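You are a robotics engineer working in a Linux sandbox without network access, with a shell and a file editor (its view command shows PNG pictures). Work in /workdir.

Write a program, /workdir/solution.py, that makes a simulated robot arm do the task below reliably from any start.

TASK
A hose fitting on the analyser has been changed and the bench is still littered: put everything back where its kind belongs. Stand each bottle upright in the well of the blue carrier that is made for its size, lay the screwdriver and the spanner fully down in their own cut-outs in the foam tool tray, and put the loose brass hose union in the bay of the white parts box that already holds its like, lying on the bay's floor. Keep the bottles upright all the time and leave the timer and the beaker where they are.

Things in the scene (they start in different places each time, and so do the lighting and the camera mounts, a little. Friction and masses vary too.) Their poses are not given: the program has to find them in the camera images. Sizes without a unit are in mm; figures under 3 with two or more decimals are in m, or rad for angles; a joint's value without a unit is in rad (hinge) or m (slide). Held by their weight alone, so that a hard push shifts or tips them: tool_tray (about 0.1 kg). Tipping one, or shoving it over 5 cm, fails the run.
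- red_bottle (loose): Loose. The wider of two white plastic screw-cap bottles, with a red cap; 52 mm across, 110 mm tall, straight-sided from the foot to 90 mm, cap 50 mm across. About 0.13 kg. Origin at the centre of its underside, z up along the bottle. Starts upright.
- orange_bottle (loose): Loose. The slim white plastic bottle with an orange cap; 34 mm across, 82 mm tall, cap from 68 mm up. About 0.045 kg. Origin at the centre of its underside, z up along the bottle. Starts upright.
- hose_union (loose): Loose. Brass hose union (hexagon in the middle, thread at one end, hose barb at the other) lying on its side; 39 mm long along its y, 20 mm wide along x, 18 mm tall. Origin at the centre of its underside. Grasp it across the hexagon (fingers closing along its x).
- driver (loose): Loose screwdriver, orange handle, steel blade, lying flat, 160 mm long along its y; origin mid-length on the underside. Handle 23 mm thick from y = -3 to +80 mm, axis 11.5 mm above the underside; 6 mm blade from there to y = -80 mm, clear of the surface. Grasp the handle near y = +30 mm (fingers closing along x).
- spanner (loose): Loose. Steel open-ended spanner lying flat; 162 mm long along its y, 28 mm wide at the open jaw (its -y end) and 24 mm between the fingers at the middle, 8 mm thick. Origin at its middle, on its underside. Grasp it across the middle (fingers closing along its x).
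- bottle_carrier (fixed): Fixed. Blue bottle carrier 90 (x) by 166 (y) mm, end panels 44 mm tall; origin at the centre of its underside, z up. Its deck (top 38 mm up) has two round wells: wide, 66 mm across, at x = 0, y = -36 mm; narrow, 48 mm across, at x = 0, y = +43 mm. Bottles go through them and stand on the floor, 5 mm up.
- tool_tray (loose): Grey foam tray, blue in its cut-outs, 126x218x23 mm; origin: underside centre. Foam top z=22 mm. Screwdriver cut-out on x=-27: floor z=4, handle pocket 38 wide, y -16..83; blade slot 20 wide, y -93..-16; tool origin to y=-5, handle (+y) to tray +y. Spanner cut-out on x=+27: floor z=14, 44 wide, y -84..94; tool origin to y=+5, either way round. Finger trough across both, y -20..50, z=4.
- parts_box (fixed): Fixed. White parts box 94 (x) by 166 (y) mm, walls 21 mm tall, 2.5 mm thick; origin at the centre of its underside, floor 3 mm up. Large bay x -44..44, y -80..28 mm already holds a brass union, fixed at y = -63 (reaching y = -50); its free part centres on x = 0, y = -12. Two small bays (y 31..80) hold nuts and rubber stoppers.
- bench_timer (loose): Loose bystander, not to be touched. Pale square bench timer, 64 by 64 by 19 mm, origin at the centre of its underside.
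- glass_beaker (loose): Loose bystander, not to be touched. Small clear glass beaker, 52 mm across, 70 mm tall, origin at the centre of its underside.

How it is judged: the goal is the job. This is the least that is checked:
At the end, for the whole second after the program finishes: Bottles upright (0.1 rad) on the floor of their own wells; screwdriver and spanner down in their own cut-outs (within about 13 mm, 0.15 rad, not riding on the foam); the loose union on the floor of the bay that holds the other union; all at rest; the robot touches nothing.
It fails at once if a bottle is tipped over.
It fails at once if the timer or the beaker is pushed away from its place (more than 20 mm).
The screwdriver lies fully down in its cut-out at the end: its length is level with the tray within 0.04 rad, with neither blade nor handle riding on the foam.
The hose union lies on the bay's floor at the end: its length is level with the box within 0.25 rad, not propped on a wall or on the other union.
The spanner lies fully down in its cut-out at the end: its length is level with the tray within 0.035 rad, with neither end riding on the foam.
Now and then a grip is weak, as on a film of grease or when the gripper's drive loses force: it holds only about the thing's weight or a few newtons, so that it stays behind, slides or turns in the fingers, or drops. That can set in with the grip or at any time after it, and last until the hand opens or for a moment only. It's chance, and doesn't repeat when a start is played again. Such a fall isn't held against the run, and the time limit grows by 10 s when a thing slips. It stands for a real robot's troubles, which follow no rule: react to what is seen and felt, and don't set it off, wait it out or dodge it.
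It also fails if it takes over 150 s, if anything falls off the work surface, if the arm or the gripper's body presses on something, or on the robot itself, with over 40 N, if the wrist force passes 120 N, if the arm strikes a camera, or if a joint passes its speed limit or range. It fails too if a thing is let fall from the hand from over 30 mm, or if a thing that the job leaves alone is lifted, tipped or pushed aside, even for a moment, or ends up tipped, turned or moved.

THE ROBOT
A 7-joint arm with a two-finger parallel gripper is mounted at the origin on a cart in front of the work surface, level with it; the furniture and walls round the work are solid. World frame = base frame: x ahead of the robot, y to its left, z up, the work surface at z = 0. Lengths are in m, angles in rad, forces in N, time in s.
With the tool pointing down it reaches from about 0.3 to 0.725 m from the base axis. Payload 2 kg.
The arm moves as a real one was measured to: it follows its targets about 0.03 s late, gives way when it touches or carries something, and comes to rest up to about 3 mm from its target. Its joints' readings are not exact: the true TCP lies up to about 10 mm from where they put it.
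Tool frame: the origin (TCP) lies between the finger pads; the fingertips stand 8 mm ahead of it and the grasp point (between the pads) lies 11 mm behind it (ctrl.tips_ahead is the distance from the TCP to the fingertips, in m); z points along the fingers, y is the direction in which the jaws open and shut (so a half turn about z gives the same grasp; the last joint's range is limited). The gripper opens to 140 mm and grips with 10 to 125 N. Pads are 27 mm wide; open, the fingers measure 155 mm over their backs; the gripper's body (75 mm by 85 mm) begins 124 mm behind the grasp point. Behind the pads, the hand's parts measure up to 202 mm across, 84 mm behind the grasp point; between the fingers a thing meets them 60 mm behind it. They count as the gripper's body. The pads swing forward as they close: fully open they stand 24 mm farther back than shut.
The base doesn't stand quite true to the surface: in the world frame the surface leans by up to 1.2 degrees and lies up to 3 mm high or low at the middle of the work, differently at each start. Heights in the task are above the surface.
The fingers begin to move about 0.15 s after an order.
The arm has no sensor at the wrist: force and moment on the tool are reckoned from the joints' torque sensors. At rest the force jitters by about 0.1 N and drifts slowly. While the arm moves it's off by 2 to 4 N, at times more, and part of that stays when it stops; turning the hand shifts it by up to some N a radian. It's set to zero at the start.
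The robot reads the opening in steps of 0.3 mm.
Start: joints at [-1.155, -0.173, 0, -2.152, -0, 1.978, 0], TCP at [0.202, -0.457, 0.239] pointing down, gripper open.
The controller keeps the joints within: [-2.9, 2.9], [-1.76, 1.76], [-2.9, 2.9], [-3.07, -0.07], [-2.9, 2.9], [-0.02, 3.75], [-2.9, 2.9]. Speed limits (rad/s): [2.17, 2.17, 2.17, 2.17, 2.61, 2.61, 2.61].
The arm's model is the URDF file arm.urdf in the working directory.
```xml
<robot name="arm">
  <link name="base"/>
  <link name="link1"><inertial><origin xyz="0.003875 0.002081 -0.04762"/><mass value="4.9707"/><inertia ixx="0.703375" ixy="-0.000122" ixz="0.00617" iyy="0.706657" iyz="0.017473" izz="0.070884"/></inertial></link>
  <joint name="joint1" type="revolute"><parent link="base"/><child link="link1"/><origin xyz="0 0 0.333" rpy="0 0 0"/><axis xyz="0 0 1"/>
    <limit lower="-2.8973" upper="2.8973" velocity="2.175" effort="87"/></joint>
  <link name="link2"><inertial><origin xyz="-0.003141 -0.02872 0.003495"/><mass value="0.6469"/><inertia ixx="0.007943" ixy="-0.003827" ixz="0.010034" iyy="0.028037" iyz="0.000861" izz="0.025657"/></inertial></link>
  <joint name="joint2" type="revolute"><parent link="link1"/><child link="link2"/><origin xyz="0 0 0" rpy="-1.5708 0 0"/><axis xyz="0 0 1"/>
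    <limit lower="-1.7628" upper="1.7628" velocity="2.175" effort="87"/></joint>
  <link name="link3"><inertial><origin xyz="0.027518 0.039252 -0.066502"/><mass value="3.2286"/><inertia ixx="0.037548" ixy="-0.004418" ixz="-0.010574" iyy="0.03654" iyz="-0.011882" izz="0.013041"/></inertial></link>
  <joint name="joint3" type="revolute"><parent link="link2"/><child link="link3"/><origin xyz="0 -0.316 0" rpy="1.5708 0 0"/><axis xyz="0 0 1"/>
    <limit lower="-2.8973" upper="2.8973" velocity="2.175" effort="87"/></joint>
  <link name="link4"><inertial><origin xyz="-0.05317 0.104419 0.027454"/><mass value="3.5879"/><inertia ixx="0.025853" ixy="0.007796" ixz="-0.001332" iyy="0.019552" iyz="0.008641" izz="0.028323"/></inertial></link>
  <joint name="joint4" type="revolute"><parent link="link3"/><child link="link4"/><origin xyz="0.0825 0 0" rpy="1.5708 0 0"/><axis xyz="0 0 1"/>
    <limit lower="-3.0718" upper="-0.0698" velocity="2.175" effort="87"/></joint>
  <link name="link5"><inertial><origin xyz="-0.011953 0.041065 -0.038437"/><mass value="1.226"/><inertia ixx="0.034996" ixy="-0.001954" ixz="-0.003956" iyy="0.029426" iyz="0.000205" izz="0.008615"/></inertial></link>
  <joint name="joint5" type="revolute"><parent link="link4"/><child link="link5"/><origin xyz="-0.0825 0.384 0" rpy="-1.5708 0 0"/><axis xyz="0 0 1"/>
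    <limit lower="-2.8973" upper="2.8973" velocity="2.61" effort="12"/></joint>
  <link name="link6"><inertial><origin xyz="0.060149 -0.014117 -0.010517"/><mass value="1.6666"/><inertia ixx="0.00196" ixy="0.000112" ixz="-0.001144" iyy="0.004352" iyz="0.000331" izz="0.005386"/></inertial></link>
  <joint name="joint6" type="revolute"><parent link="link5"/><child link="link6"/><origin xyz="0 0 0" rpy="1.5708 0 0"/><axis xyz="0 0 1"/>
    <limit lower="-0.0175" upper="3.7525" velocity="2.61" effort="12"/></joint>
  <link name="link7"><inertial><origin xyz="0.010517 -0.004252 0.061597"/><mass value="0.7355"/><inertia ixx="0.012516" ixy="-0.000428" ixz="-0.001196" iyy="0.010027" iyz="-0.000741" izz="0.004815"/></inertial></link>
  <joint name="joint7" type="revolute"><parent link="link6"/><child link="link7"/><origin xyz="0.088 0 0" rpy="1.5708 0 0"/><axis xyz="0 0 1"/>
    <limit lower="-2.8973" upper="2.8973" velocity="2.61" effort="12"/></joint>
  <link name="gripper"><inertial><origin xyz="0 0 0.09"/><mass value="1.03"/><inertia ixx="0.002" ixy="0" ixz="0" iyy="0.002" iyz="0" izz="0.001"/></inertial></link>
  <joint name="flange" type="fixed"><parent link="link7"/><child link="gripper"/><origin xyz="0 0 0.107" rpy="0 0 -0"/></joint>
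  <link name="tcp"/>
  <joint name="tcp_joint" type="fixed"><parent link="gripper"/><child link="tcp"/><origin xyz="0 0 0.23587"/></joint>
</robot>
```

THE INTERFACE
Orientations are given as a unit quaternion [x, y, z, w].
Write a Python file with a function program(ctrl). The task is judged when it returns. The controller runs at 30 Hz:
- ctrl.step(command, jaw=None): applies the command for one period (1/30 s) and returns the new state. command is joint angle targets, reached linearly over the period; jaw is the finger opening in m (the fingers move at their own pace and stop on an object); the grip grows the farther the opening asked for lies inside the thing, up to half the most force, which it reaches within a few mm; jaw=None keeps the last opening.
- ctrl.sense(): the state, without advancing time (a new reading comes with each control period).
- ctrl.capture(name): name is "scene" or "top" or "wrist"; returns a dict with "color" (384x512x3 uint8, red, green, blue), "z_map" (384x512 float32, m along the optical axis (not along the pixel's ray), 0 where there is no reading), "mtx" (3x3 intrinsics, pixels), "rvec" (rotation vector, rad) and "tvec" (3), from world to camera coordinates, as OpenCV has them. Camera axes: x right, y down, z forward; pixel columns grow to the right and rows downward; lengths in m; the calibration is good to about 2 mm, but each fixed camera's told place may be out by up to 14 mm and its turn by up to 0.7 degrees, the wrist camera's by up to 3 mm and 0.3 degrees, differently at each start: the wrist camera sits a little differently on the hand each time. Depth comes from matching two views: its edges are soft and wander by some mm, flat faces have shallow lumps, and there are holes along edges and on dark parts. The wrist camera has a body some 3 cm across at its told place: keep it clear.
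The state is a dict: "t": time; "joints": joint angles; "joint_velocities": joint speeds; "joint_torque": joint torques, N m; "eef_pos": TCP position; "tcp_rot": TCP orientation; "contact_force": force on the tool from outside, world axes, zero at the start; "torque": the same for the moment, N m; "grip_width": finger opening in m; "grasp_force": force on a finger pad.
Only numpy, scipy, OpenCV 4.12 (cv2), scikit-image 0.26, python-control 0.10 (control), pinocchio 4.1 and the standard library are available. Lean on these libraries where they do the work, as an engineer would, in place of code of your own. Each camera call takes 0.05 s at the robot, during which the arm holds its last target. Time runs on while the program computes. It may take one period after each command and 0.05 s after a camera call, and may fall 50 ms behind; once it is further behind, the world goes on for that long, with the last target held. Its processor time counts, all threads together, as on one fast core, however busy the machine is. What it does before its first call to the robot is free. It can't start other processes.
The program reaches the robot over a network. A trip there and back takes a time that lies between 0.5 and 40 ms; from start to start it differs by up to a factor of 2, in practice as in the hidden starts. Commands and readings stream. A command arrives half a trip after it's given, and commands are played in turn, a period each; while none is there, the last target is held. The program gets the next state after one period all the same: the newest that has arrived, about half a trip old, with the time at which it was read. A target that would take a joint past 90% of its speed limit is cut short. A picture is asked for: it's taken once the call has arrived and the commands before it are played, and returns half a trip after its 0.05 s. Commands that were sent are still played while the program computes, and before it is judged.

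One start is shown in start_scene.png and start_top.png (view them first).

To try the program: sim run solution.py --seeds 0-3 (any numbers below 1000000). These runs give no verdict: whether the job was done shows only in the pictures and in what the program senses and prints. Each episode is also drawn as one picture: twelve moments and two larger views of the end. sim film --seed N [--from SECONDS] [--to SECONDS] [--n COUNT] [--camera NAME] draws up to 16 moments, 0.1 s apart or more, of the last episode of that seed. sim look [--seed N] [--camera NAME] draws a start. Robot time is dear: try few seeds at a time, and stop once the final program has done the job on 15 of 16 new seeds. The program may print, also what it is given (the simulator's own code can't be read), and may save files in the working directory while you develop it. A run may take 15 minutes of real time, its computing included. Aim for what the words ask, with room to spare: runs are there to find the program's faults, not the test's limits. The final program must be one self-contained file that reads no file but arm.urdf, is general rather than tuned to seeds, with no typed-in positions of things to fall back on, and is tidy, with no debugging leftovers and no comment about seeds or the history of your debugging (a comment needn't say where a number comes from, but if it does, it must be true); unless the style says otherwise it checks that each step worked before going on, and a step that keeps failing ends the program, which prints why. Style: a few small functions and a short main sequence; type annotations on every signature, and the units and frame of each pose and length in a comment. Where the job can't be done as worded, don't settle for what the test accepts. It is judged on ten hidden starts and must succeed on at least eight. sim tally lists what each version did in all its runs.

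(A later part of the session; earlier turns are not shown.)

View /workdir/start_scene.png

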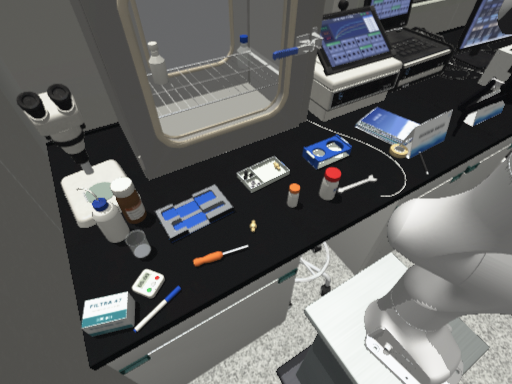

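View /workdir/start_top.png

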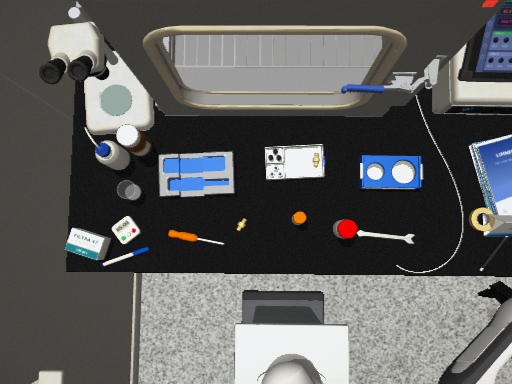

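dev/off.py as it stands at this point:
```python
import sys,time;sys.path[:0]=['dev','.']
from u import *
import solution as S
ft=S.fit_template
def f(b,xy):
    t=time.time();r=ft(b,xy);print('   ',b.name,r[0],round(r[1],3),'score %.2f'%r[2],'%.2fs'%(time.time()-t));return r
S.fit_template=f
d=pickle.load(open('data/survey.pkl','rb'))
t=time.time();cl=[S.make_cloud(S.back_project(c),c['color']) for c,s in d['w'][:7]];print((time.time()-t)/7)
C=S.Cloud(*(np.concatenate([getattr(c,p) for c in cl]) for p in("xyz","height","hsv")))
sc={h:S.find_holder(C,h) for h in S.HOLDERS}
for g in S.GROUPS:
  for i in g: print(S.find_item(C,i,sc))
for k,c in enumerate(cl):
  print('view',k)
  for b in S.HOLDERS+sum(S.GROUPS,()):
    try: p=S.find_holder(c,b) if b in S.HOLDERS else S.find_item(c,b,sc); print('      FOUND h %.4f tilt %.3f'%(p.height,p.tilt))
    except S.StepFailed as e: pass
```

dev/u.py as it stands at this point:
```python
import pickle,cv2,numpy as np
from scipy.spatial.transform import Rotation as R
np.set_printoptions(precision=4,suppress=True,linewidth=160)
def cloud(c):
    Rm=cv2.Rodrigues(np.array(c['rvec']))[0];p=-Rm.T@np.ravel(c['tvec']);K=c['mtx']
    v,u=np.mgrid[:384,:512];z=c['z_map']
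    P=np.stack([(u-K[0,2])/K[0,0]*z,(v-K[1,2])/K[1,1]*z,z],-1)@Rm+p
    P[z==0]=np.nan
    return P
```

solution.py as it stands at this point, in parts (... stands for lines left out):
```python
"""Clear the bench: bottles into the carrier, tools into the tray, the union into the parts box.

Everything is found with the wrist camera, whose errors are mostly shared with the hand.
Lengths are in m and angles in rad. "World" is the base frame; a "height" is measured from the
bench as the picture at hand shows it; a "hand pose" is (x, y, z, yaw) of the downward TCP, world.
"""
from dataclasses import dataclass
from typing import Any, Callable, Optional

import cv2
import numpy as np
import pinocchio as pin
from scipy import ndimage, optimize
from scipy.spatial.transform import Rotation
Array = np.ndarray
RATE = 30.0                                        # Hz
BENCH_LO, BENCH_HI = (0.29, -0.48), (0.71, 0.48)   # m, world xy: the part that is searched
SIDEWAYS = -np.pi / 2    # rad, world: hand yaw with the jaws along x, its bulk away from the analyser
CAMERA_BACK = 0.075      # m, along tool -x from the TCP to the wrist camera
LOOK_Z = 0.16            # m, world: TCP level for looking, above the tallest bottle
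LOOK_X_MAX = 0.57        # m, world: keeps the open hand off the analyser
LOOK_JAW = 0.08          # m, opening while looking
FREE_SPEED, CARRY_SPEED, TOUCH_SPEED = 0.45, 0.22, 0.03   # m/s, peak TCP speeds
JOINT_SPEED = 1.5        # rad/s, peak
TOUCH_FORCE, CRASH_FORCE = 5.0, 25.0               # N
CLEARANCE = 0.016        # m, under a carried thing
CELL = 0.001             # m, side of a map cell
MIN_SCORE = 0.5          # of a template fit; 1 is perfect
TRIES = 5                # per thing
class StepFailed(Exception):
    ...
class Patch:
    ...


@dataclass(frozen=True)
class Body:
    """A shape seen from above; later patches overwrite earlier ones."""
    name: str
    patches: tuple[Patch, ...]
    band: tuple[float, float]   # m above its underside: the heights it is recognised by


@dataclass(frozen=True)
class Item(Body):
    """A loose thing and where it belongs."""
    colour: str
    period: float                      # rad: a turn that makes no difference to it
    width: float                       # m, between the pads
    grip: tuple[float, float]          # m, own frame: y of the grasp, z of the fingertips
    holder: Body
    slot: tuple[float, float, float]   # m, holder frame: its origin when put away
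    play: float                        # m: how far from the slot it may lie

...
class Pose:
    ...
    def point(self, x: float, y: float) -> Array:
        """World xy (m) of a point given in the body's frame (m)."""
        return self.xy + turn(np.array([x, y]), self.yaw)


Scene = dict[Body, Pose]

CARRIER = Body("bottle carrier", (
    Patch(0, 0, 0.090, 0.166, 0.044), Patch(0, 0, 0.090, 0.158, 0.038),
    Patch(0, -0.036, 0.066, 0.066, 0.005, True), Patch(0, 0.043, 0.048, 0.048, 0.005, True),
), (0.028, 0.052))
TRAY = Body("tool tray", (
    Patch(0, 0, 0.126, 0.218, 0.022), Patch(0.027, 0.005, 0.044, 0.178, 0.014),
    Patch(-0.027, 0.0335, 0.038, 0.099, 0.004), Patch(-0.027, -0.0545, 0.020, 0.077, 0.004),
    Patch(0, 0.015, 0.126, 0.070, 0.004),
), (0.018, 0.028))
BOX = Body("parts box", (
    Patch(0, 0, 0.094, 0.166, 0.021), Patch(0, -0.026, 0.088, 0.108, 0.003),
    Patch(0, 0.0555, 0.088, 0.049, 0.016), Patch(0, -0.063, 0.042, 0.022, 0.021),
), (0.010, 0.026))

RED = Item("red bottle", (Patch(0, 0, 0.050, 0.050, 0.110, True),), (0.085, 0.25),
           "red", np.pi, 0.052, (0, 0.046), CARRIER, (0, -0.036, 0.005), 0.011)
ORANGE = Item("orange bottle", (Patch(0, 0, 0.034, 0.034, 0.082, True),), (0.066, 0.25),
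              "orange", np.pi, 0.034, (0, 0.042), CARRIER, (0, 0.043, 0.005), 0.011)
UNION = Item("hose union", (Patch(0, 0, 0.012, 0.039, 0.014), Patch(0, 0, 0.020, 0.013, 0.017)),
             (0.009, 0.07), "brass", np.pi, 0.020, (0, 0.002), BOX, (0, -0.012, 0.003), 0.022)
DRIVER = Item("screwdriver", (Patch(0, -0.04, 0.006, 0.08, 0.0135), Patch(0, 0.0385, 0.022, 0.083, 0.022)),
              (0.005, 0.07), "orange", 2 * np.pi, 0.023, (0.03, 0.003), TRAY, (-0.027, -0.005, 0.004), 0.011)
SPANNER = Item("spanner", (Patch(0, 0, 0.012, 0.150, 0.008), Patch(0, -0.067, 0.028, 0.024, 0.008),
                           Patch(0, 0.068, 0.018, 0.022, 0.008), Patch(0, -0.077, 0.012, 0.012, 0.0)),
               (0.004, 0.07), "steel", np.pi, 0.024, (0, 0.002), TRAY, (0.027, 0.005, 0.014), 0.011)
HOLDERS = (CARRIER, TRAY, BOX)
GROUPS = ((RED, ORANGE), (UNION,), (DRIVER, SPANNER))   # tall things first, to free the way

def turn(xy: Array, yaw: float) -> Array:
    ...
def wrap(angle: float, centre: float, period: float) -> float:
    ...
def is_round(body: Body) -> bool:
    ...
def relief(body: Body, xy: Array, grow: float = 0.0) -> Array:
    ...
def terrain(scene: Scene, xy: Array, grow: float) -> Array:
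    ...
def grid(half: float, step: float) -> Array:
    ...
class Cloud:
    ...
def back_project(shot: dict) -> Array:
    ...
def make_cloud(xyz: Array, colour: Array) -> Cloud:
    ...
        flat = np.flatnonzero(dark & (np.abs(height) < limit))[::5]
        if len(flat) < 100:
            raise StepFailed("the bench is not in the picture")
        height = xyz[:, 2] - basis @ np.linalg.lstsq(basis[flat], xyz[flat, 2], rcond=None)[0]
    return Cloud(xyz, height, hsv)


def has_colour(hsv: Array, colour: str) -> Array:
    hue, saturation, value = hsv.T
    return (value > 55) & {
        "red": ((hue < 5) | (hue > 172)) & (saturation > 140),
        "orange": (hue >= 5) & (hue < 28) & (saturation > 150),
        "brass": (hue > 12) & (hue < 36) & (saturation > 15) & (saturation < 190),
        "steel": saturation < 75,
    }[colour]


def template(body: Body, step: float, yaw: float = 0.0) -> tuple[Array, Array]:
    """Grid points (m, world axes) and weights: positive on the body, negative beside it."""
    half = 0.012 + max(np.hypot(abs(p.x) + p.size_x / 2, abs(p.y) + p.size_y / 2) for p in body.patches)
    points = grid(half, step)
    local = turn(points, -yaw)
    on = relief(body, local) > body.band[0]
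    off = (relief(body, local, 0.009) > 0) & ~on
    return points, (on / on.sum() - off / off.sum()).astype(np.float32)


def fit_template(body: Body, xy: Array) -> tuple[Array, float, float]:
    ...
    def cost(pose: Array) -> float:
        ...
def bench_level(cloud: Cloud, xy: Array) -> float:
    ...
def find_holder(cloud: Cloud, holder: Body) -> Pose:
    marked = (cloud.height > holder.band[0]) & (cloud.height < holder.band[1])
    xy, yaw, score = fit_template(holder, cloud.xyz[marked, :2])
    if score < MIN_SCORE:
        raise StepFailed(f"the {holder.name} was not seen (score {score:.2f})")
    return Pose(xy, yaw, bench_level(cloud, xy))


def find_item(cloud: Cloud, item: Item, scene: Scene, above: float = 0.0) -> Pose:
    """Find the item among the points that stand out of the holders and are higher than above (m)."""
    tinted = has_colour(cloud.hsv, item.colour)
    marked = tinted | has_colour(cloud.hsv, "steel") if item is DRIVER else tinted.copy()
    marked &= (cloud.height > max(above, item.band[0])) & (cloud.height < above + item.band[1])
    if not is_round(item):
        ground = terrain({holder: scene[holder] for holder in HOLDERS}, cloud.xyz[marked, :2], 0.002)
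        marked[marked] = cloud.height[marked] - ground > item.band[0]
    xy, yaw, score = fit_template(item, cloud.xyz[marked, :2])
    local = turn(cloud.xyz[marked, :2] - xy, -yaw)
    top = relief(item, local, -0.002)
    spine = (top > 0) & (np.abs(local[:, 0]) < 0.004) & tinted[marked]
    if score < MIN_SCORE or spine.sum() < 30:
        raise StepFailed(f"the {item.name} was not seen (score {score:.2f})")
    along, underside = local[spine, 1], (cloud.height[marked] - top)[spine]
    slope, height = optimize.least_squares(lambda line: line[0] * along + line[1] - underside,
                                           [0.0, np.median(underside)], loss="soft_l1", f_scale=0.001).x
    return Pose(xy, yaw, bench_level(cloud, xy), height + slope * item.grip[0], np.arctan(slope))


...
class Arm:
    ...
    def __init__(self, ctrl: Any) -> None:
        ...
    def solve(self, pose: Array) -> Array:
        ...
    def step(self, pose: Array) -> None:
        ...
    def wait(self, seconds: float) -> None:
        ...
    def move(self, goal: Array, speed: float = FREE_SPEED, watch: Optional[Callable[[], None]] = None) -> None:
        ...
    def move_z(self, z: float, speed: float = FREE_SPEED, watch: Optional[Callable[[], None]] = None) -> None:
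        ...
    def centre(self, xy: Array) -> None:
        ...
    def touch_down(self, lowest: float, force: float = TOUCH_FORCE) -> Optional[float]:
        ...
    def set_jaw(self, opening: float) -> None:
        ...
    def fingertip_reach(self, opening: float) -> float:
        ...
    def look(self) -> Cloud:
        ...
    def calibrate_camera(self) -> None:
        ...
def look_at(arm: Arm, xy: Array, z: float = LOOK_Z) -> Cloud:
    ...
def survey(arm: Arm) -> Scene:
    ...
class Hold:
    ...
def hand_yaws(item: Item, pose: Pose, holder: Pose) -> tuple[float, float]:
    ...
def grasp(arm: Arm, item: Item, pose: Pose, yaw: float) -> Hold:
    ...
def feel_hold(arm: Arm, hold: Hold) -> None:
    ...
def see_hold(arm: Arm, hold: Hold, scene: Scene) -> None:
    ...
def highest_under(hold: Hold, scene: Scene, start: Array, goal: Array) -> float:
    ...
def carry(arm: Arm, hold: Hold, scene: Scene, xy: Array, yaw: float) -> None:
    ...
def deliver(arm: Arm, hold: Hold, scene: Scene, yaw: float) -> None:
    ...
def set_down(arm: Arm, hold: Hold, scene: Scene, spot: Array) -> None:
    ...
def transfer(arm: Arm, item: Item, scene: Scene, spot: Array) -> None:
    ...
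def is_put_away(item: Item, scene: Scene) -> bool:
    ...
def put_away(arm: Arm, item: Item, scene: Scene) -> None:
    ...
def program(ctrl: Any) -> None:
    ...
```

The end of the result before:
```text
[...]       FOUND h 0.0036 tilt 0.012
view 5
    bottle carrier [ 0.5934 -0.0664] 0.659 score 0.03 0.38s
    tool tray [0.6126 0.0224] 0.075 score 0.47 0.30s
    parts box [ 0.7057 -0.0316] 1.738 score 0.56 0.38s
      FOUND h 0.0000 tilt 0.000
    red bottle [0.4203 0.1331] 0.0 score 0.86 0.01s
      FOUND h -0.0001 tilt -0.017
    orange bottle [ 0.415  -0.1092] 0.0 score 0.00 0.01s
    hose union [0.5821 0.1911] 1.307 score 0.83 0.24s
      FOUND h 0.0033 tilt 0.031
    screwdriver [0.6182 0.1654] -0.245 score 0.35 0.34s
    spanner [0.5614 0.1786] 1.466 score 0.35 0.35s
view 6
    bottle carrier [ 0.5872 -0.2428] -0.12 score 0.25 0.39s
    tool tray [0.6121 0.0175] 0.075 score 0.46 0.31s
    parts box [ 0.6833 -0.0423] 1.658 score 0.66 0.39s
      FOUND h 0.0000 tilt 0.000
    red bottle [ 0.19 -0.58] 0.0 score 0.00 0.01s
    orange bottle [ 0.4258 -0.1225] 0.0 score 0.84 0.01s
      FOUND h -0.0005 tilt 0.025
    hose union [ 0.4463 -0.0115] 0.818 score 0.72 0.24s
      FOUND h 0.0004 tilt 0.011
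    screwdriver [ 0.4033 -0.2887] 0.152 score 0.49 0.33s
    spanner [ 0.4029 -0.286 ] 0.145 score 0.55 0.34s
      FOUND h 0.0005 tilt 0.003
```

```bash
cd /workdir; python3 - <<'E'
s=open('solution.py').read()
def rep(a,b):
    global s
    assert s.count(a)==1,a
    s=s.replace(a,b)
rep('''it is recognised by
''','''it is recognised by
    colour: str
''')
rep('''    colour: str
    period''','''    period''')
rep("(0.028, 0.052))",'(0.030, 0.052), "blue")')
rep("(0.018, 0.028))",'(0.017, 0.028), "grey")')
rep('''Patch(0, 0.0555, 0.088, 0.049, 0.016), Patch(0, -0.063, 0.042, 0.022, 0.021),
), (0.010, 0.026))''','''Patch(0, -0.063, 0.050, 0.026, 0.021),
), (0.001, 0.026), "grey")''')
rep("(0.085, 0.25)","(0.101, 0.17)");rep("(0.066, 0.25)","(0.074, 0.14)")
rep('''Patch(0, 0.0385, 0.022, 0.083, 0.022)),
''','''Patch(0, 0.0385, 0.022, 0.083, 0.0205),
                              Patch(0, 0.021, 0.023, 0.036, 0.0228), Patch(0, 0.050, 0.019, 0.014, 0.0195)),
''')
s=s.replace('"steel"','"grey"')
rep('''        "grey": saturation < 75,''','''        "blue": (hue > 95) & (hue < 125) & (saturation > 100),
        "grey": saturation < 90,''')
rep("def template(","@cache\ndef template(")
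rep("from typing","from functools import cache\nfrom typing")
rep('''(cloud.height < holder.band[1])
''','''(cloud.height < holder.band[1]) & has_colour(cloud.hsv, holder.colour)
''')
rep('''    return Pose(xy, yaw, bench_level(cloud, xy))
''','''    local, height = turn(cloud.xyz[marked, :2] - xy, -yaw), cloud.height[marked]
    if holder is BOX and height @ relief(BOX, -local) > height @ relief(BOX, local):   # its outline is symmetric
        yaw += np.pi
    return Pose(xy, wrap(yaw, 0, 2 * np.pi), bench_level(cloud, xy))
''')
rep("max(above, item.band[0])","above + item.band[0]")
rep("and are higher than above (m)","and lie at least above (m) up")
open('solution.py','w').write(s)
E
cat >> dev/off.py <<'E'
print(sc)
for k in (3,4):
  c=cl[k];p=S.find_item(c,S.DRIVER,sc);l=S.turn(c.xyz[:,:2]-p.xy,-p.yaw)
  print([(int(y*1000),round(1000*np.median(c.height[(abs(l[:,0])<.004)&(abs(l[:,1]-y)<.002)]),1)) for y in np.arange(-.004,.084,.004)])
E
OMP_NUM_THREADS=1 python3 dev/off.py | grep -v "score 0.[0-3]" | sed 's/np.float64//g'
cat > dev/wrap.py <<'E'

# ---- development recorder
import pickle as _pk, time as _tm, os as _os
_program=program;_ft=fit_template;_fi=find_item;_fh=find_holder;_td=Arm.touch_down;_gr=grasp
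_L={'steps':[],'shots':[],'ev':[]};_sc=[0]
def _t(): return _L['steps'][-1][2]['t'] if _L['steps'] else 0
def _ev(m): _L['ev'].append('%6.1f #%d %s'%(_t(),len(_L['shots'])-1,m))
def fit_template(b,xy):
    r=_ft(b,xy);_sc[0]=r[2];return r
def find_item(c,i,s,above=0.):
    p=_fi(c,i,s,above);h=s[i.holder];l=turn(p.xy-h.xy,-h.yaw)-i.slot[:2];st=_L['steps'][-1][2]
    x=' off %s dyaw %.3f'%(np.round(l*1e3,1),wrap(p.yaw-h.yaw,0,i.period)) if np.abs(l).max()<.04 else ''
    if above: x=' HELD d %s'%np.round((p.point(0,i.grip[0])-st['eef_pos'][:2])*1e3,1)+' hang %.1f'%(1e3*(st['eef_pos'][2]-p.bench-p.height))
    _ev('%s %s yaw %.2f h %.1f tilt %.3f sc %.2f%s'%(i.name,np.round(p.xy,4),p.yaw,p.height*1e3,p.tilt,_sc[0],x));return p
def find_holder(c,h):
    p=_fh(c,h);_ev('%s %s yaw %.3f sc %.2f'%(h.name,np.round(p.xy,4),p.yaw,_sc[0]));return p
def _td2(self,lo,force=TOUCH_FORCE):
    r=_td(self,lo,force);_ev('touch %s'%(None if r is None else round((r-lo-.008)*1e3,1)));return r
Arm.touch_down=_td2
def grasp(a,*k):
    h=_gr(a,*k);_ev('grasp w %.1f hang %.1f F %.0f'%(h.width*1e3,h.hang*1e3,a.state['grasp_force']));return h
_print=print
def print(m): _ev(m);_print('%.1f'%_t(),m)
class _C:
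    def __init__(s,c): s.c=c;s.tips_ahead=c.tips_ahead
    def sense(s): return s.c.sense()
    def step(s,q,j=None):
        r=s.c.step(q,j);_L['steps'].append((q,j,r));return r
    def capture(s,n):
        r=s.c.capture(n);_L['shots'].append((r,s.c.sense()));return r
def program(ctrl):
    try: _program(_C(ctrl))
    finally:
        n=len([f for f in _os.listdir('data') if f.endswith('.txt')])
        open('data/r%d.txt'%n,'w').write('\n'.join(_L['ev'])+'\n');_pk.dump(_L,open('data/r%d.pkl'%n,'wb'));_print('log',n)
E
cat > dev/run.sh <<'E'
cd /workdir; cat solution.py dev/wrap.py > dev/logged.py; sim run dev/logged.py --seeds $1
E
```

```text
0.03374307496207101
    bottle carrier [ 0.584  -0.2489] -0.14 score 0.79 0.41s
    tool tray [0.6132 0.0201] 0.074 score 0.89 0.31s
    parts box [ 0.579  -0.2378] 3.11 score 0.50 0.38s
    red bottle [0.4202 0.1335] 0.0 score 0.72 0.01s
Pose(xy=array([0.4202, 0.1335]), yaw=0.0, bench=(0.008608565033166204), height=(-0.00010250941013314372), tilt=(-0.011430748762475238))
    orange bottle [ 0.4262 -0.1237] 0.0 score 0.84 0.02s
Pose(xy=array([ 0.4262, -0.1237]), yaw=0.0, bench=(0.006095198534609048), height=(-0.00025228755022842653), tilt=(-0.0034765223873516786))
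    hose union [ 0.4473 -0.0099] 0.768 score 0.84 0.23s
Pose(xy=array([ 0.4473, -0.0099]), yaw=(0.7681869711348175), bench=(0.006764459554631817), height=(0.00033613508967842484), tilt=(-0.004484059642541273))
    screwdriver [0.411  0.3172] 0.092 score 0.84 0.32s
Pose(xy=array([0.411 , 0.3172]), yaw=(0.09221877072999934), bench=(0.01004384291416982), height=(0.00022926537222596737), tilt=(0.009500859373534086))
    spanner [ 0.4019 -0.2942] 0.121 score 0.77 0.33s
Pose(xy=array([ 0.4019, -0.2942]), yaw=(0.12087773864011893), bench=(0.005180772901232989), height=(0.0003879196602946795), tilt=(0.001091153054252965))
view 0
    bottle carrier [ 0.5822 -0.2497] -0.125 score 0.74 0.34s
      FOUND h 0.0000 tilt 0.000
    parts box [ 0.5823 -0.249 ] 3.028 score 0.43 0.35s
    screwdriver [ 0.3996 -0.292 ] -3.009 score 0.51 0.31s
    spanner [ 0.4006 -0.295 ] 0.136 score 0.82 0.32s
      FOUND h 0.0005 tilt 0.004
view 1
    bottle carrier [ 0.5849 -0.2486] -0.146 score 0.83 0.36s
      FOUND h 0.0000 tilt 0.000
    orange bottle [ 0.4254 -0.1296] 0.0 score 0.46 0.01s
    screwdriver [ 0.4021 -0.2927] 0.145 score 0.51 0.32s
    spanner [ 0.4017 -0.2933] 0.136 score 0.77 0.32s
      FOUND h 0.0004 tilt -0.003
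view 2
    tool tray [0.6134 0.0197] 0.073 score 0.78 0.27s
      FOUND h 0.0000 tilt 0.000
    hose union [ 0.4473 -0.0105] 0.827 score 0.76 0.23s
      FOUND h 0.0004 tilt 0.006
view 3
    parts box [0.5885 0.2568] 3.009 score 0.65 0.37s
      FOUND h 0.0000 tilt 0.000
    hose union [0.5821 0.1921] 1.339 score 0.83 0.24s
      FOUND h 0.0032 tilt 0.028
    screwdriver [0.413  0.2929] 0.091 score 0.67 0.33s
      FOUND h 0.0003 tilt 0.020
    spanner [0.632 0.256] -0.151 score 0.49 0.33s
view 4
    parts box [0.5851 0.2581] 3.005 score 0.56 0.38s
      FOUND h 0.0000 tilt 0.000
    red bottle [0.4203 0.1376] 0.0 score 0.84 0.01s
      FOUND h -0.0001 tilt -0.016
    hose union [0.5824 0.1944] 1.297 score 0.82 0.24s
      FOUND h 0.0035 tilt 0.037
    screwdriver [0.4116 0.3179] 0.097 score 0.85 0.33s
      FOUND h 0.0003 tilt 0.012
    spanner [0.547  0.2748] 2.994 score 0.54 0.33s
      FOUND h 0.0036 tilt 0.012
view 5
    tool tray [0.6133 0.022 ] 0.067 score 0.44 0.28s
    parts box [0.5764 0.2019] 1.61 score 0.46 0.39s
    red bottle [0.4203 0.1333] 0.0 score 0.89 0.01s
      FOUND h -0.0001 tilt -0.019
    hose union [0.5821 0.1911] 1.307 score 0.83 0.24s
      FOUND h 0.0033 tilt 0.031
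view 6
    tool tray [0.6126 0.0186] 0.084 score 0.45 0.28s
    parts box [ 0.598  -0.0091] 0.112 score 0.45 0.39s
    orange bottle [ 0.4259 -0.1212] 0.0 score 0.81 0.01s
      FOUND h -0.0005 tilt 0.004
    hose union [ 0.4463 -0.0115] 0.818 score 0.72 0.24s
      FOUND h 0.0004 tilt 0.011
    screwdriver [ 0.4033 -0.2887] 0.152 score 0.49 0.33s
    spanner [ 0.4029 -0.286 ] 0.145 score 0.55 0.34s
      FOUND h 0.0005 tilt 0.003
{Body(name='bottle carrier', patches=(Patch(x=0, y=0, size_x=0.09, size_y=0.166, top=0.044, disc=False), Patch(x=0, y=0, size_x=0.09, size_y=0.158, top=0.038, disc=False), Patch(x=0, y=-0.036, size_x=0.066, size_y=0.066, top=0.005, disc=True), Patch(x=0, y=0.043, size_x=0.048, size_y=0.048, top=0.005, disc=True)), band=(0.03, 0.052), colour='blue'): Pose(xy=array([ 0.584 , -0.2489]), yaw=(-0.14010895630034703), bench=(0.00538599776068497), height=0.0, tilt=0.0), Body(name='tool tray', patches=(Patch(x=0, y=0, size_x=0.126, size_y=0.218, top=0.022, disc=False), Patch(x=0.027, y=0.005, size_x=0.044, size_y=0.178, top=0.014, disc=False), Patch(x=-0.027, y=0.0335, size_x=0.038, size_y=0.099, top=0.004, disc=False), Patch(x=-0.027, y=-0.0545, size_x=0.02, size_y=0.077, top=0.004, disc=False), Patch(x=0, y=0.015, size_x=0.126, size_y=0.07, top=0.004, disc=False)), band=(0.017, 0.028), colour='grey'): Pose(xy=array([0.6132, 0.0201]), yaw=(0.07359501662549217), bench=(0.008832868226855695), height=0.0, tilt=0.0), Body(name='parts box', patches=(Patch(x=0, y=0, size_x=0.094, size_y=0.166, top=0.021, disc=False), Patch(x=0, y=-0.026, size_x=0.088, size_y=0.108, top=0.003, disc=False), Patch(x=0, y=-0.063, size_x=0.05, size_y=0.026, top=0.021, disc=False)), band=(0.001, 0.026), colour='grey'): Pose(xy=array([ 0.579 , -0.2378]), yaw=(3.1097416873629875), bench=(0.005311743868613952), height=0.0, tilt=0.0)}
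    screwdriver [0.413  0.2929] 0.091 score 0.67 0.34s
[(-4, (10.5)), (0, (9.0)), (4, (9.6)), (8, (9.9)), (12, (10.6)), (16, (9.2)), (20, (14.6)), (24, (20.6)), (28, (22.9)), (32, (22.8)), (36, (22.8)), (39, (22.8)), (44, (22.8)), (48, (22.3)), (52, (22.2)), (55, (22.2)), (60, (21.9)), (64, (21.0)), (68, (20.3)), (72, (19.8)), (76, (19.6)), (80, (nan))]
    screwdriver [0.4116 0.3179] 0.097 score 0.85 0.34s
[(-4, (12.9)), (0, (19.6)), (4, (22.0)), (8, (22.8)), (12, (23.0)), (16, (23.1)), (20, (22.9)), (24, (22.5)), (28, (22.9)), (32, (23.0)), (36, (22.4)), (39, (21.7)), (44, (20.8)), (48, (19.8)), (52, (19.5)), (55, (20.0)), (60, (21.1)), (64, (21.9)), (68, (22.2)), (72, (20.9)), (76, (17.5)), (80, (6.5))]
numpy/_core/fromnumeric.py:3860: RuntimeWarning: Mean of empty slice.
  return _methods._mean(a, axis=axis, dtype=dtype,
numpy/_core/_methods.py:144: RuntimeWarning: invalid value encountered in scalar divide
  ret = ret.dtype.type(ret / rcount)
```

```bash
cd /workdir; cat > dev/o2.py <<'E'
import sys,time;sys.path[:0]=['dev','.']
from u import *
import solution as S
d=pickle.load(open('data/survey.pkl','rb'))
o=[]
for k in (3,4):
  c=S.make_cloud(S.back_project(d['w'][k][0]),d['w'][k][0]['color'])
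  m=(c.height>.001)&(c.height<.026)&S.has_colour(c.hsv,'grey')
  im=np.zeros((240,240,3),'u1');r=np.round((c.xyz[m,:2]-[.47,.14])*1000).astype(int);ok=((r>=0)&(r<240)).all(1)
  im[r[ok,0],r[ok,1]]=cv2.applyColorMap(np.clip(c.height[m][ok]*1e4,0,255).astype('u1')[:,None],cv2.COLORMAP_JET)[:,0]
  o.append(im)
p,w=S.template(S.BOX,.001);t=np.zeros((240,240,3),'u1');t[:len(w),:len(w),1]=(w>0)*255;t[:len(w),:len(w),2]=(w<0)*255
cv2.imwrite('m.png',cv2.resize(np.hstack(o+[t]),None,fx=2,fy=2,interpolation=0))
E
python3 dev/o2.py
```

View /workdir/m.png

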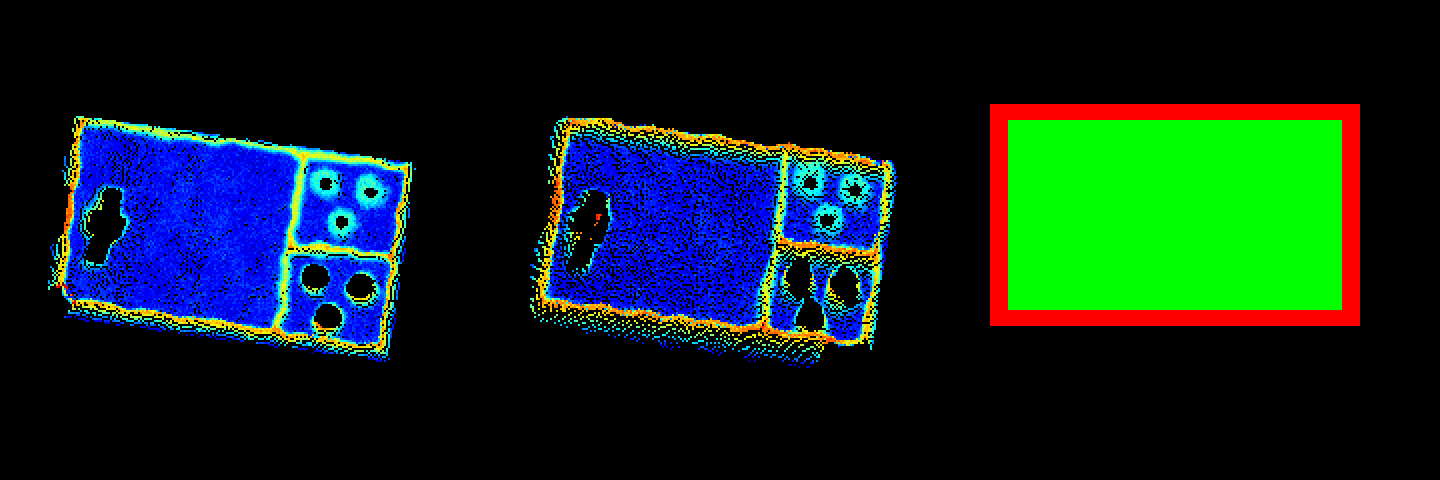

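```bash
cd /workdir; python3 - <<'E'
s=open('solution.py').read()
def rep(a,b):
    global s
    assert s.count(a)==1,a
    s=s.replace(a,b)
rep('(0.001, 0.026)','(0.0015, 0.007)')
rep('Patch(0, -0.063, 0.050, 0.026, 0.021)','Patch(0, -0.064, 0.046, 0.024, 0.021)')
rep('''    local, height = turn(cloud.xyz[marked, :2] - xy, -yaw), cloud.height[marked]
    if holder is BOX and height @ relief(BOX, -local) > height @ relief(BOX, local):   # its outline is symmetric
        yaw += np.pi
''','')
rep('wrap(yaw, 0, 2 * np.pi), bench','yaw, bench')
rep("on = relief(body, local) > body.band[0]","top = relief(body, local)\n    on = (top > body.band[0]) & (top < body.band[1])")
rep("0.083, 0.0205)","0.083, 0.0213)")
open('solution.py','w').write(s)
E
OMP_NUM_THREADS=1 python3 dev/off.py 2>&1| grep -A1 "box \[\|screwdriver \[0.41" | sed 's/np.float64//g' | cut -c1-200; bash dev/run.sh 0; cat data/r0.txt
```

```text
    parts box [0.58   0.2032] 3.01 score 0.70 0.41s
    red bottle [0.4202 0.1335] 0.0 score 0.72 0.01s
--
    screwdriver [0.411  0.3172] 0.092 score 0.84 0.36s
Pose(xy=array([0.411 , 0.3172]), yaw=(0.09221877072999934), bench=(0.01004384291416982), height=(3.930557162100352e-05), tilt=(0.004037417922215345))
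--
    parts box [ 0.6037 -0.283 ] -2.55 score 0.43 0.38s
    red bottle [ 0.19 -0.58] 0.0 score 0.00 0.01s
--
    parts box [ 0.5942 -0.2847] -2.524 score 0.42 0.38s
    red bottle [ 0.19 -0.58] 0.0 score 0.00 0.01s
--
    parts box [0.5786 0.0188] -3.095 score 0.26 0.38s
    red bottle [0.4196 0.1249] 0.0 score 0.36 0.01s
--
    parts box [0.5796 0.2026] 3.0 score 0.74 0.37s
      FOUND h 0.0000 tilt 0.000
--
    screwdriver [0.413  0.2929] 0.091 score 0.67 0.35s
      FOUND h 0.0002 tilt 0.001
--
    parts box [0.6013 0.2388] -1.721 score 0.72 0.39s
      FOUND h 0.0000 tilt 0.000
--
    screwdriver [0.4116 0.3179] 0.097 score 0.85 0.34s
      FOUND h 0.0001 tilt 0.004
--
    parts box [0.5807 0.1964] 2.986 score 0.60 0.38s
      FOUND h 0.0000 tilt 0.000
--
    parts box [0.5771 0.0443] 0.031 score 0.25 0.37s
    red bottle [ 0.19 -0.58] 0.0 score 0.00 0.01s
--
    screwdriver [0.413  0.2929] 0.091 score 0.67 0.33s
[(-4, (10.5)), (0, (9.0)), (4, (9.6)), (8, (9.9)), (12, (10.6)), (16, (9.2)), (20, (14.6)), (24, (20.6)), (28, (22.9)), (32, (22.8)), (36, (22.8)), (39, (22.8)), (44, (22.8)), (48, (22.3)), (52, (22.2
    screwdriver [0.4116 0.3179] 0.097 score 0.85 0.33s
[(-4, (12.9)), (0, (19.6)), (4, (22.0)), (8, (22.8)), (12, (23.0)), (16, (23.1)), (20, (22.9)), (24, (22.5)), (28, (22.9)), (32, (23.0)), (36, (22.4)), (39, (21.7)), (44, (20.8)), (48, (19.8)), (52, (
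seed 0: ran (103.46 s, 12.98 s of it while the program computed)
  peaks (forces smoothed over 0.04 s; joint_speed as a share of its limit): {'wrist_N': 9.96, 'joint_speed': 0.72}
  printed:
    21.5 The orange bottle is in the bottle carrier.
    36.9 The red bottle is in the bottle carrier.
    40.4 Trouble: the hose union was not seen (score 0.02).
    64.8 Trouble: the hose union touched down 14 mm above its place.
    76.4 Trouble: the hose union touched down 16 mm above its place.
    88.2 Trouble: the hose union touched down 15 mm above its place.
    100.3 Trouble: the hose union touched down 14 mm above its place.
    101.7 Stopped: the hose union is not in its place after 5 tries.
    log 0
seed 0 drawn, picture: /workdir/pics/film_3_0.png
1 run
   5.2 #4 bottle carrier [ 0.5841 -0.2489] yaw -0.152 sc 0.82
   5.2 #4 tool tray [0.6119 0.0189] yaw 0.067 sc 0.87
   5.2 #4 parts box [0.5798 0.2031] yaw 2.996 sc 0.72
   5.2 #4 red bottle [0.4203 0.1347] yaw 0.00 h 0.0 tilt -0.009 sc 0.83
   5.2 #4 orange bottle [ 0.4256 -0.1202] yaw 0.00 h -0.3 tilt -0.016 sc 0.84
   5.2 #4 hose union [0.5805 0.191 ] yaw 1.34 h 3.3 tilt 0.019 sc 0.75 off [-2.4 23.9] dyaw 1.488
   5.2 #4 screwdriver [0.4107 0.3174] yaw 0.10 h 0.1 tilt 0.002 sc 0.85
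   5.2 #4 spanner [ 0.4    -0.2951] yaw 0.16 h 0.5 tilt 0.001 sc 0.77
  10.6 #5 bottle carrier [ 0.5834 -0.2491] yaw -0.139 sc 0.87
  12.2 #6 orange bottle [ 0.4237 -0.1233] yaw 0.00 h -0.3 tilt -0.005 sc 0.80
  14.3 #6 grasp w 30.7 hang 49.5 F 61
  14.8 #7 orange bottle [ 0.4211 -0.1217] yaw 0.00 h 15.7 tilt -0.003 sc 0.78 HELD d [0.3 0.9] hang 49.5
  16.4 #8 orange bottle [ 0.4857 -0.2059] yaw 0.00 h 56.5 tilt -0.003 sc 0.81 HELD d [0.2 0.6] hang 49.5
  19.6 #8 touch 0.2
  21.5 #9 bottle carrier [ 0.5834 -0.2491] yaw -0.139 sc 0.86
  21.5 #9 orange bottle [ 0.5875 -0.2056] yaw 0.00 h 4.8 tilt -0.024 sc 0.88 off [-2.   0.7] dyaw 0.139
  21.5 #9 The orange bottle is in the bottle carrier.
  22.3 #10 bottle carrier [ 0.5834 -0.2491] yaw -0.136 sc 0.87
  24.8 #11 red bottle [0.419  0.1336] yaw 0.00 h -0.1 tilt -0.012 sc 0.89
  27.0 #11 grasp w 48.6 hang 50.6 F 63
  27.5 #12 red bottle [0.4167 0.1326] yaw 0.00 h 15.1 tilt -0.002 sc 0.75 HELD d [0.2 0.1] hang 51.2
  31.9 #13 red bottle [ 0.477  -0.2835] yaw 0.00 h 59.2 tilt 0.015 sc 0.76 HELD d [0.3 0.3] hang 50.9
  35.3 #13 touch 0.0
  36.9 #14 bottle carrier [ 0.5832 -0.2498] yaw -0.136 sc 0.84
  36.9 #14 red bottle [ 0.5747 -0.282 ] yaw 0.00 h 4.9 tilt -0.013 sc 0.90 off [-4.1  2.9] dyaw 0.136
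  36.9 #14 The red bottle is in the bottle carrier.
  39.5 #15 parts box [0.586  0.2547] yaw -0.138 sc 0.82
  40.4 #16 Trouble: the hose union was not seen (score 0.02).
  46.6 #21 bottle carrier [ 0.5848 -0.2485] yaw -0.148 sc 0.78
  46.6 #21 tool tray [0.6119 0.0189] yaw 0.068 sc 0.87
  46.6 #21 parts box [0.5997 0.2375] yaw -1.683 sc 0.71
  46.6 #21 red bottle [ 0.5748 -0.2821] yaw 0.00 h 4.9 tilt -0.014 sc 0.83 off [-4.9  1.4] dyaw 0.148
  46.6 #21 orange bottle [ 0.5894 -0.2049] yaw 0.00 h 4.7 tilt 0.001 sc 0.85 off [-1.9  0.9] dyaw 0.148
  46.6 #21 hose union [ 0.4485 -0.0225] yaw 0.82 h 0.3 tilt 0.034 sc 0.83
  46.6 #21 screwdriver [0.4108 0.3171] yaw 0.10 h 0.0 tilt 0.000 sc 0.84
  46.6 #21 spanner [ 0.3998 -0.2953] yaw 0.16 h 0.6 tilt 0.001 sc 0.80
  51.4 #22 parts box [0.5786 0.2026] yaw 3.001 sc 0.75
  53.2 #23 hose union [ 0.4474 -0.023 ] yaw 0.86 h 0.3 tilt 0.017 sc 0.79
  56.4 #23 touch -3.6
  57.0 #23 grasp w 14.8 hang 9.7 F 62
  57.5 #24 hose union [ 0.4473 -0.0249] yaw 0.86 h 19.1 tilt 0.014 sc 0.72 HELD d [ 1.9 -1.8] hang 10.1
  60.4 #25 hose union [0.4845 0.212 ] yaw 3.01 h 37.0 tilt -0.016 sc 0.77 HELD d [-0.7 -2.1] hang 9.7
  62.7 #25 touch 13.8
  64.4 #25 touch 24.7
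  64.8 #25 Trouble: the hose union touched down 14 mm above its place.
  66.2 #26 hose union [0.5818 0.1897] yaw 3.02 h 21.2 tilt -0.006 sc 0.75 off [-4.9 24.3] dyaw 0.014
  66.9 #27 hose union [0.5821 0.19  ] yaw 3.02 h 21.2 tilt 0.001 sc 0.74 off [-5.2 24. ] dyaw 0.017
  69.7 #27 touch -5.5
  70.2 #27 grasp w 14.8 hang 7.8 F 62
  70.7 #28 hose union [0.5801 0.1873] yaw 3.01 h 35.8 tilt -0.051 sc 0.74 HELD d [-0.3 -2.6] hang 9.4
  72.1 #29 hose union [0.4854 0.2126] yaw 3.00 h 35.6 tilt -0.037 sc 0.76 HELD d [-0.5 -1.9] hang 9.5
  74.2 #29 touch 16.3
  76.0 #29 touch 22.9
  76.4 #29 Trouble: the hose union touched down 16 mm above its place.
  77.8 #30 hose union [0.5806 0.19  ] yaw 2.97 h 21.5 tilt -0.005 sc 0.75 off [-3.7 24.3] dyaw -0.035
  78.5 #31 hose union [0.5807 0.1901] yaw 2.97 h 21.3 tilt 0.029 sc 0.74 off [-3.7 24.1] dyaw -0.034
  81.2 #31 touch -4.6
  81.8 #31 grasp w 14.8 hang 8.6 F 62
  82.2 #32 hose union [0.5785 0.1873] yaw 2.98 h 37.0 tilt -0.059 sc 0.75 HELD d [-0.6 -2.4] hang 9.0
  83.6 #33 hose union [0.4853 0.2117] yaw 3.01 h 37.0 tilt -0.044 sc 0.77 HELD d [-0.5 -2.7] hang 9.0
  85.8 #33 touch 15.0
  87.8 #33 touch 20.9
  88.2 #33 Trouble: the hose union touched down 15 mm above its place.
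  89.6 #34 hose union [0.5818 0.1905] yaw 3.00 h 21.3 tilt 0.008 sc 0.76 off [-4.9 23.6] dyaw -0.004
  90.3 #35 hose union [0.5818 0.1902] yaw 3.00 h 21.4 tilt 0.010 sc 0.74 off [-4.8 23.8] dyaw -0.005
  93.1 #35 touch None
  93.7 #35 grasp w 14.8 hang 9.6 F 62
  94.2 #36 hose union [0.5797 0.1891] yaw 3.00 h 36.6 tilt -0.031 sc 0.75 HELD d [-0.5 -0.8] hang 10.4
  95.6 #37 hose union [0.4856 0.2132] yaw 3.00 h 36.8 tilt -0.040 sc 0.76 HELD d [-0.3 -1.2] hang 10.0
  97.9 #37 touch 14.3
  99.9 #37 touch 21.2
 100.3 #37 Trouble: the hose union touched down 14 mm above its place.
 101.7 #38 hose union [0.582  0.1911] yaw 3.01 h 21.0 tilt -0.017 sc 0.75 off [-4.9 23. ] dyaw 0.008
 101.7 #38 Stopped: the hose union is not in its place after 5 tries.
```

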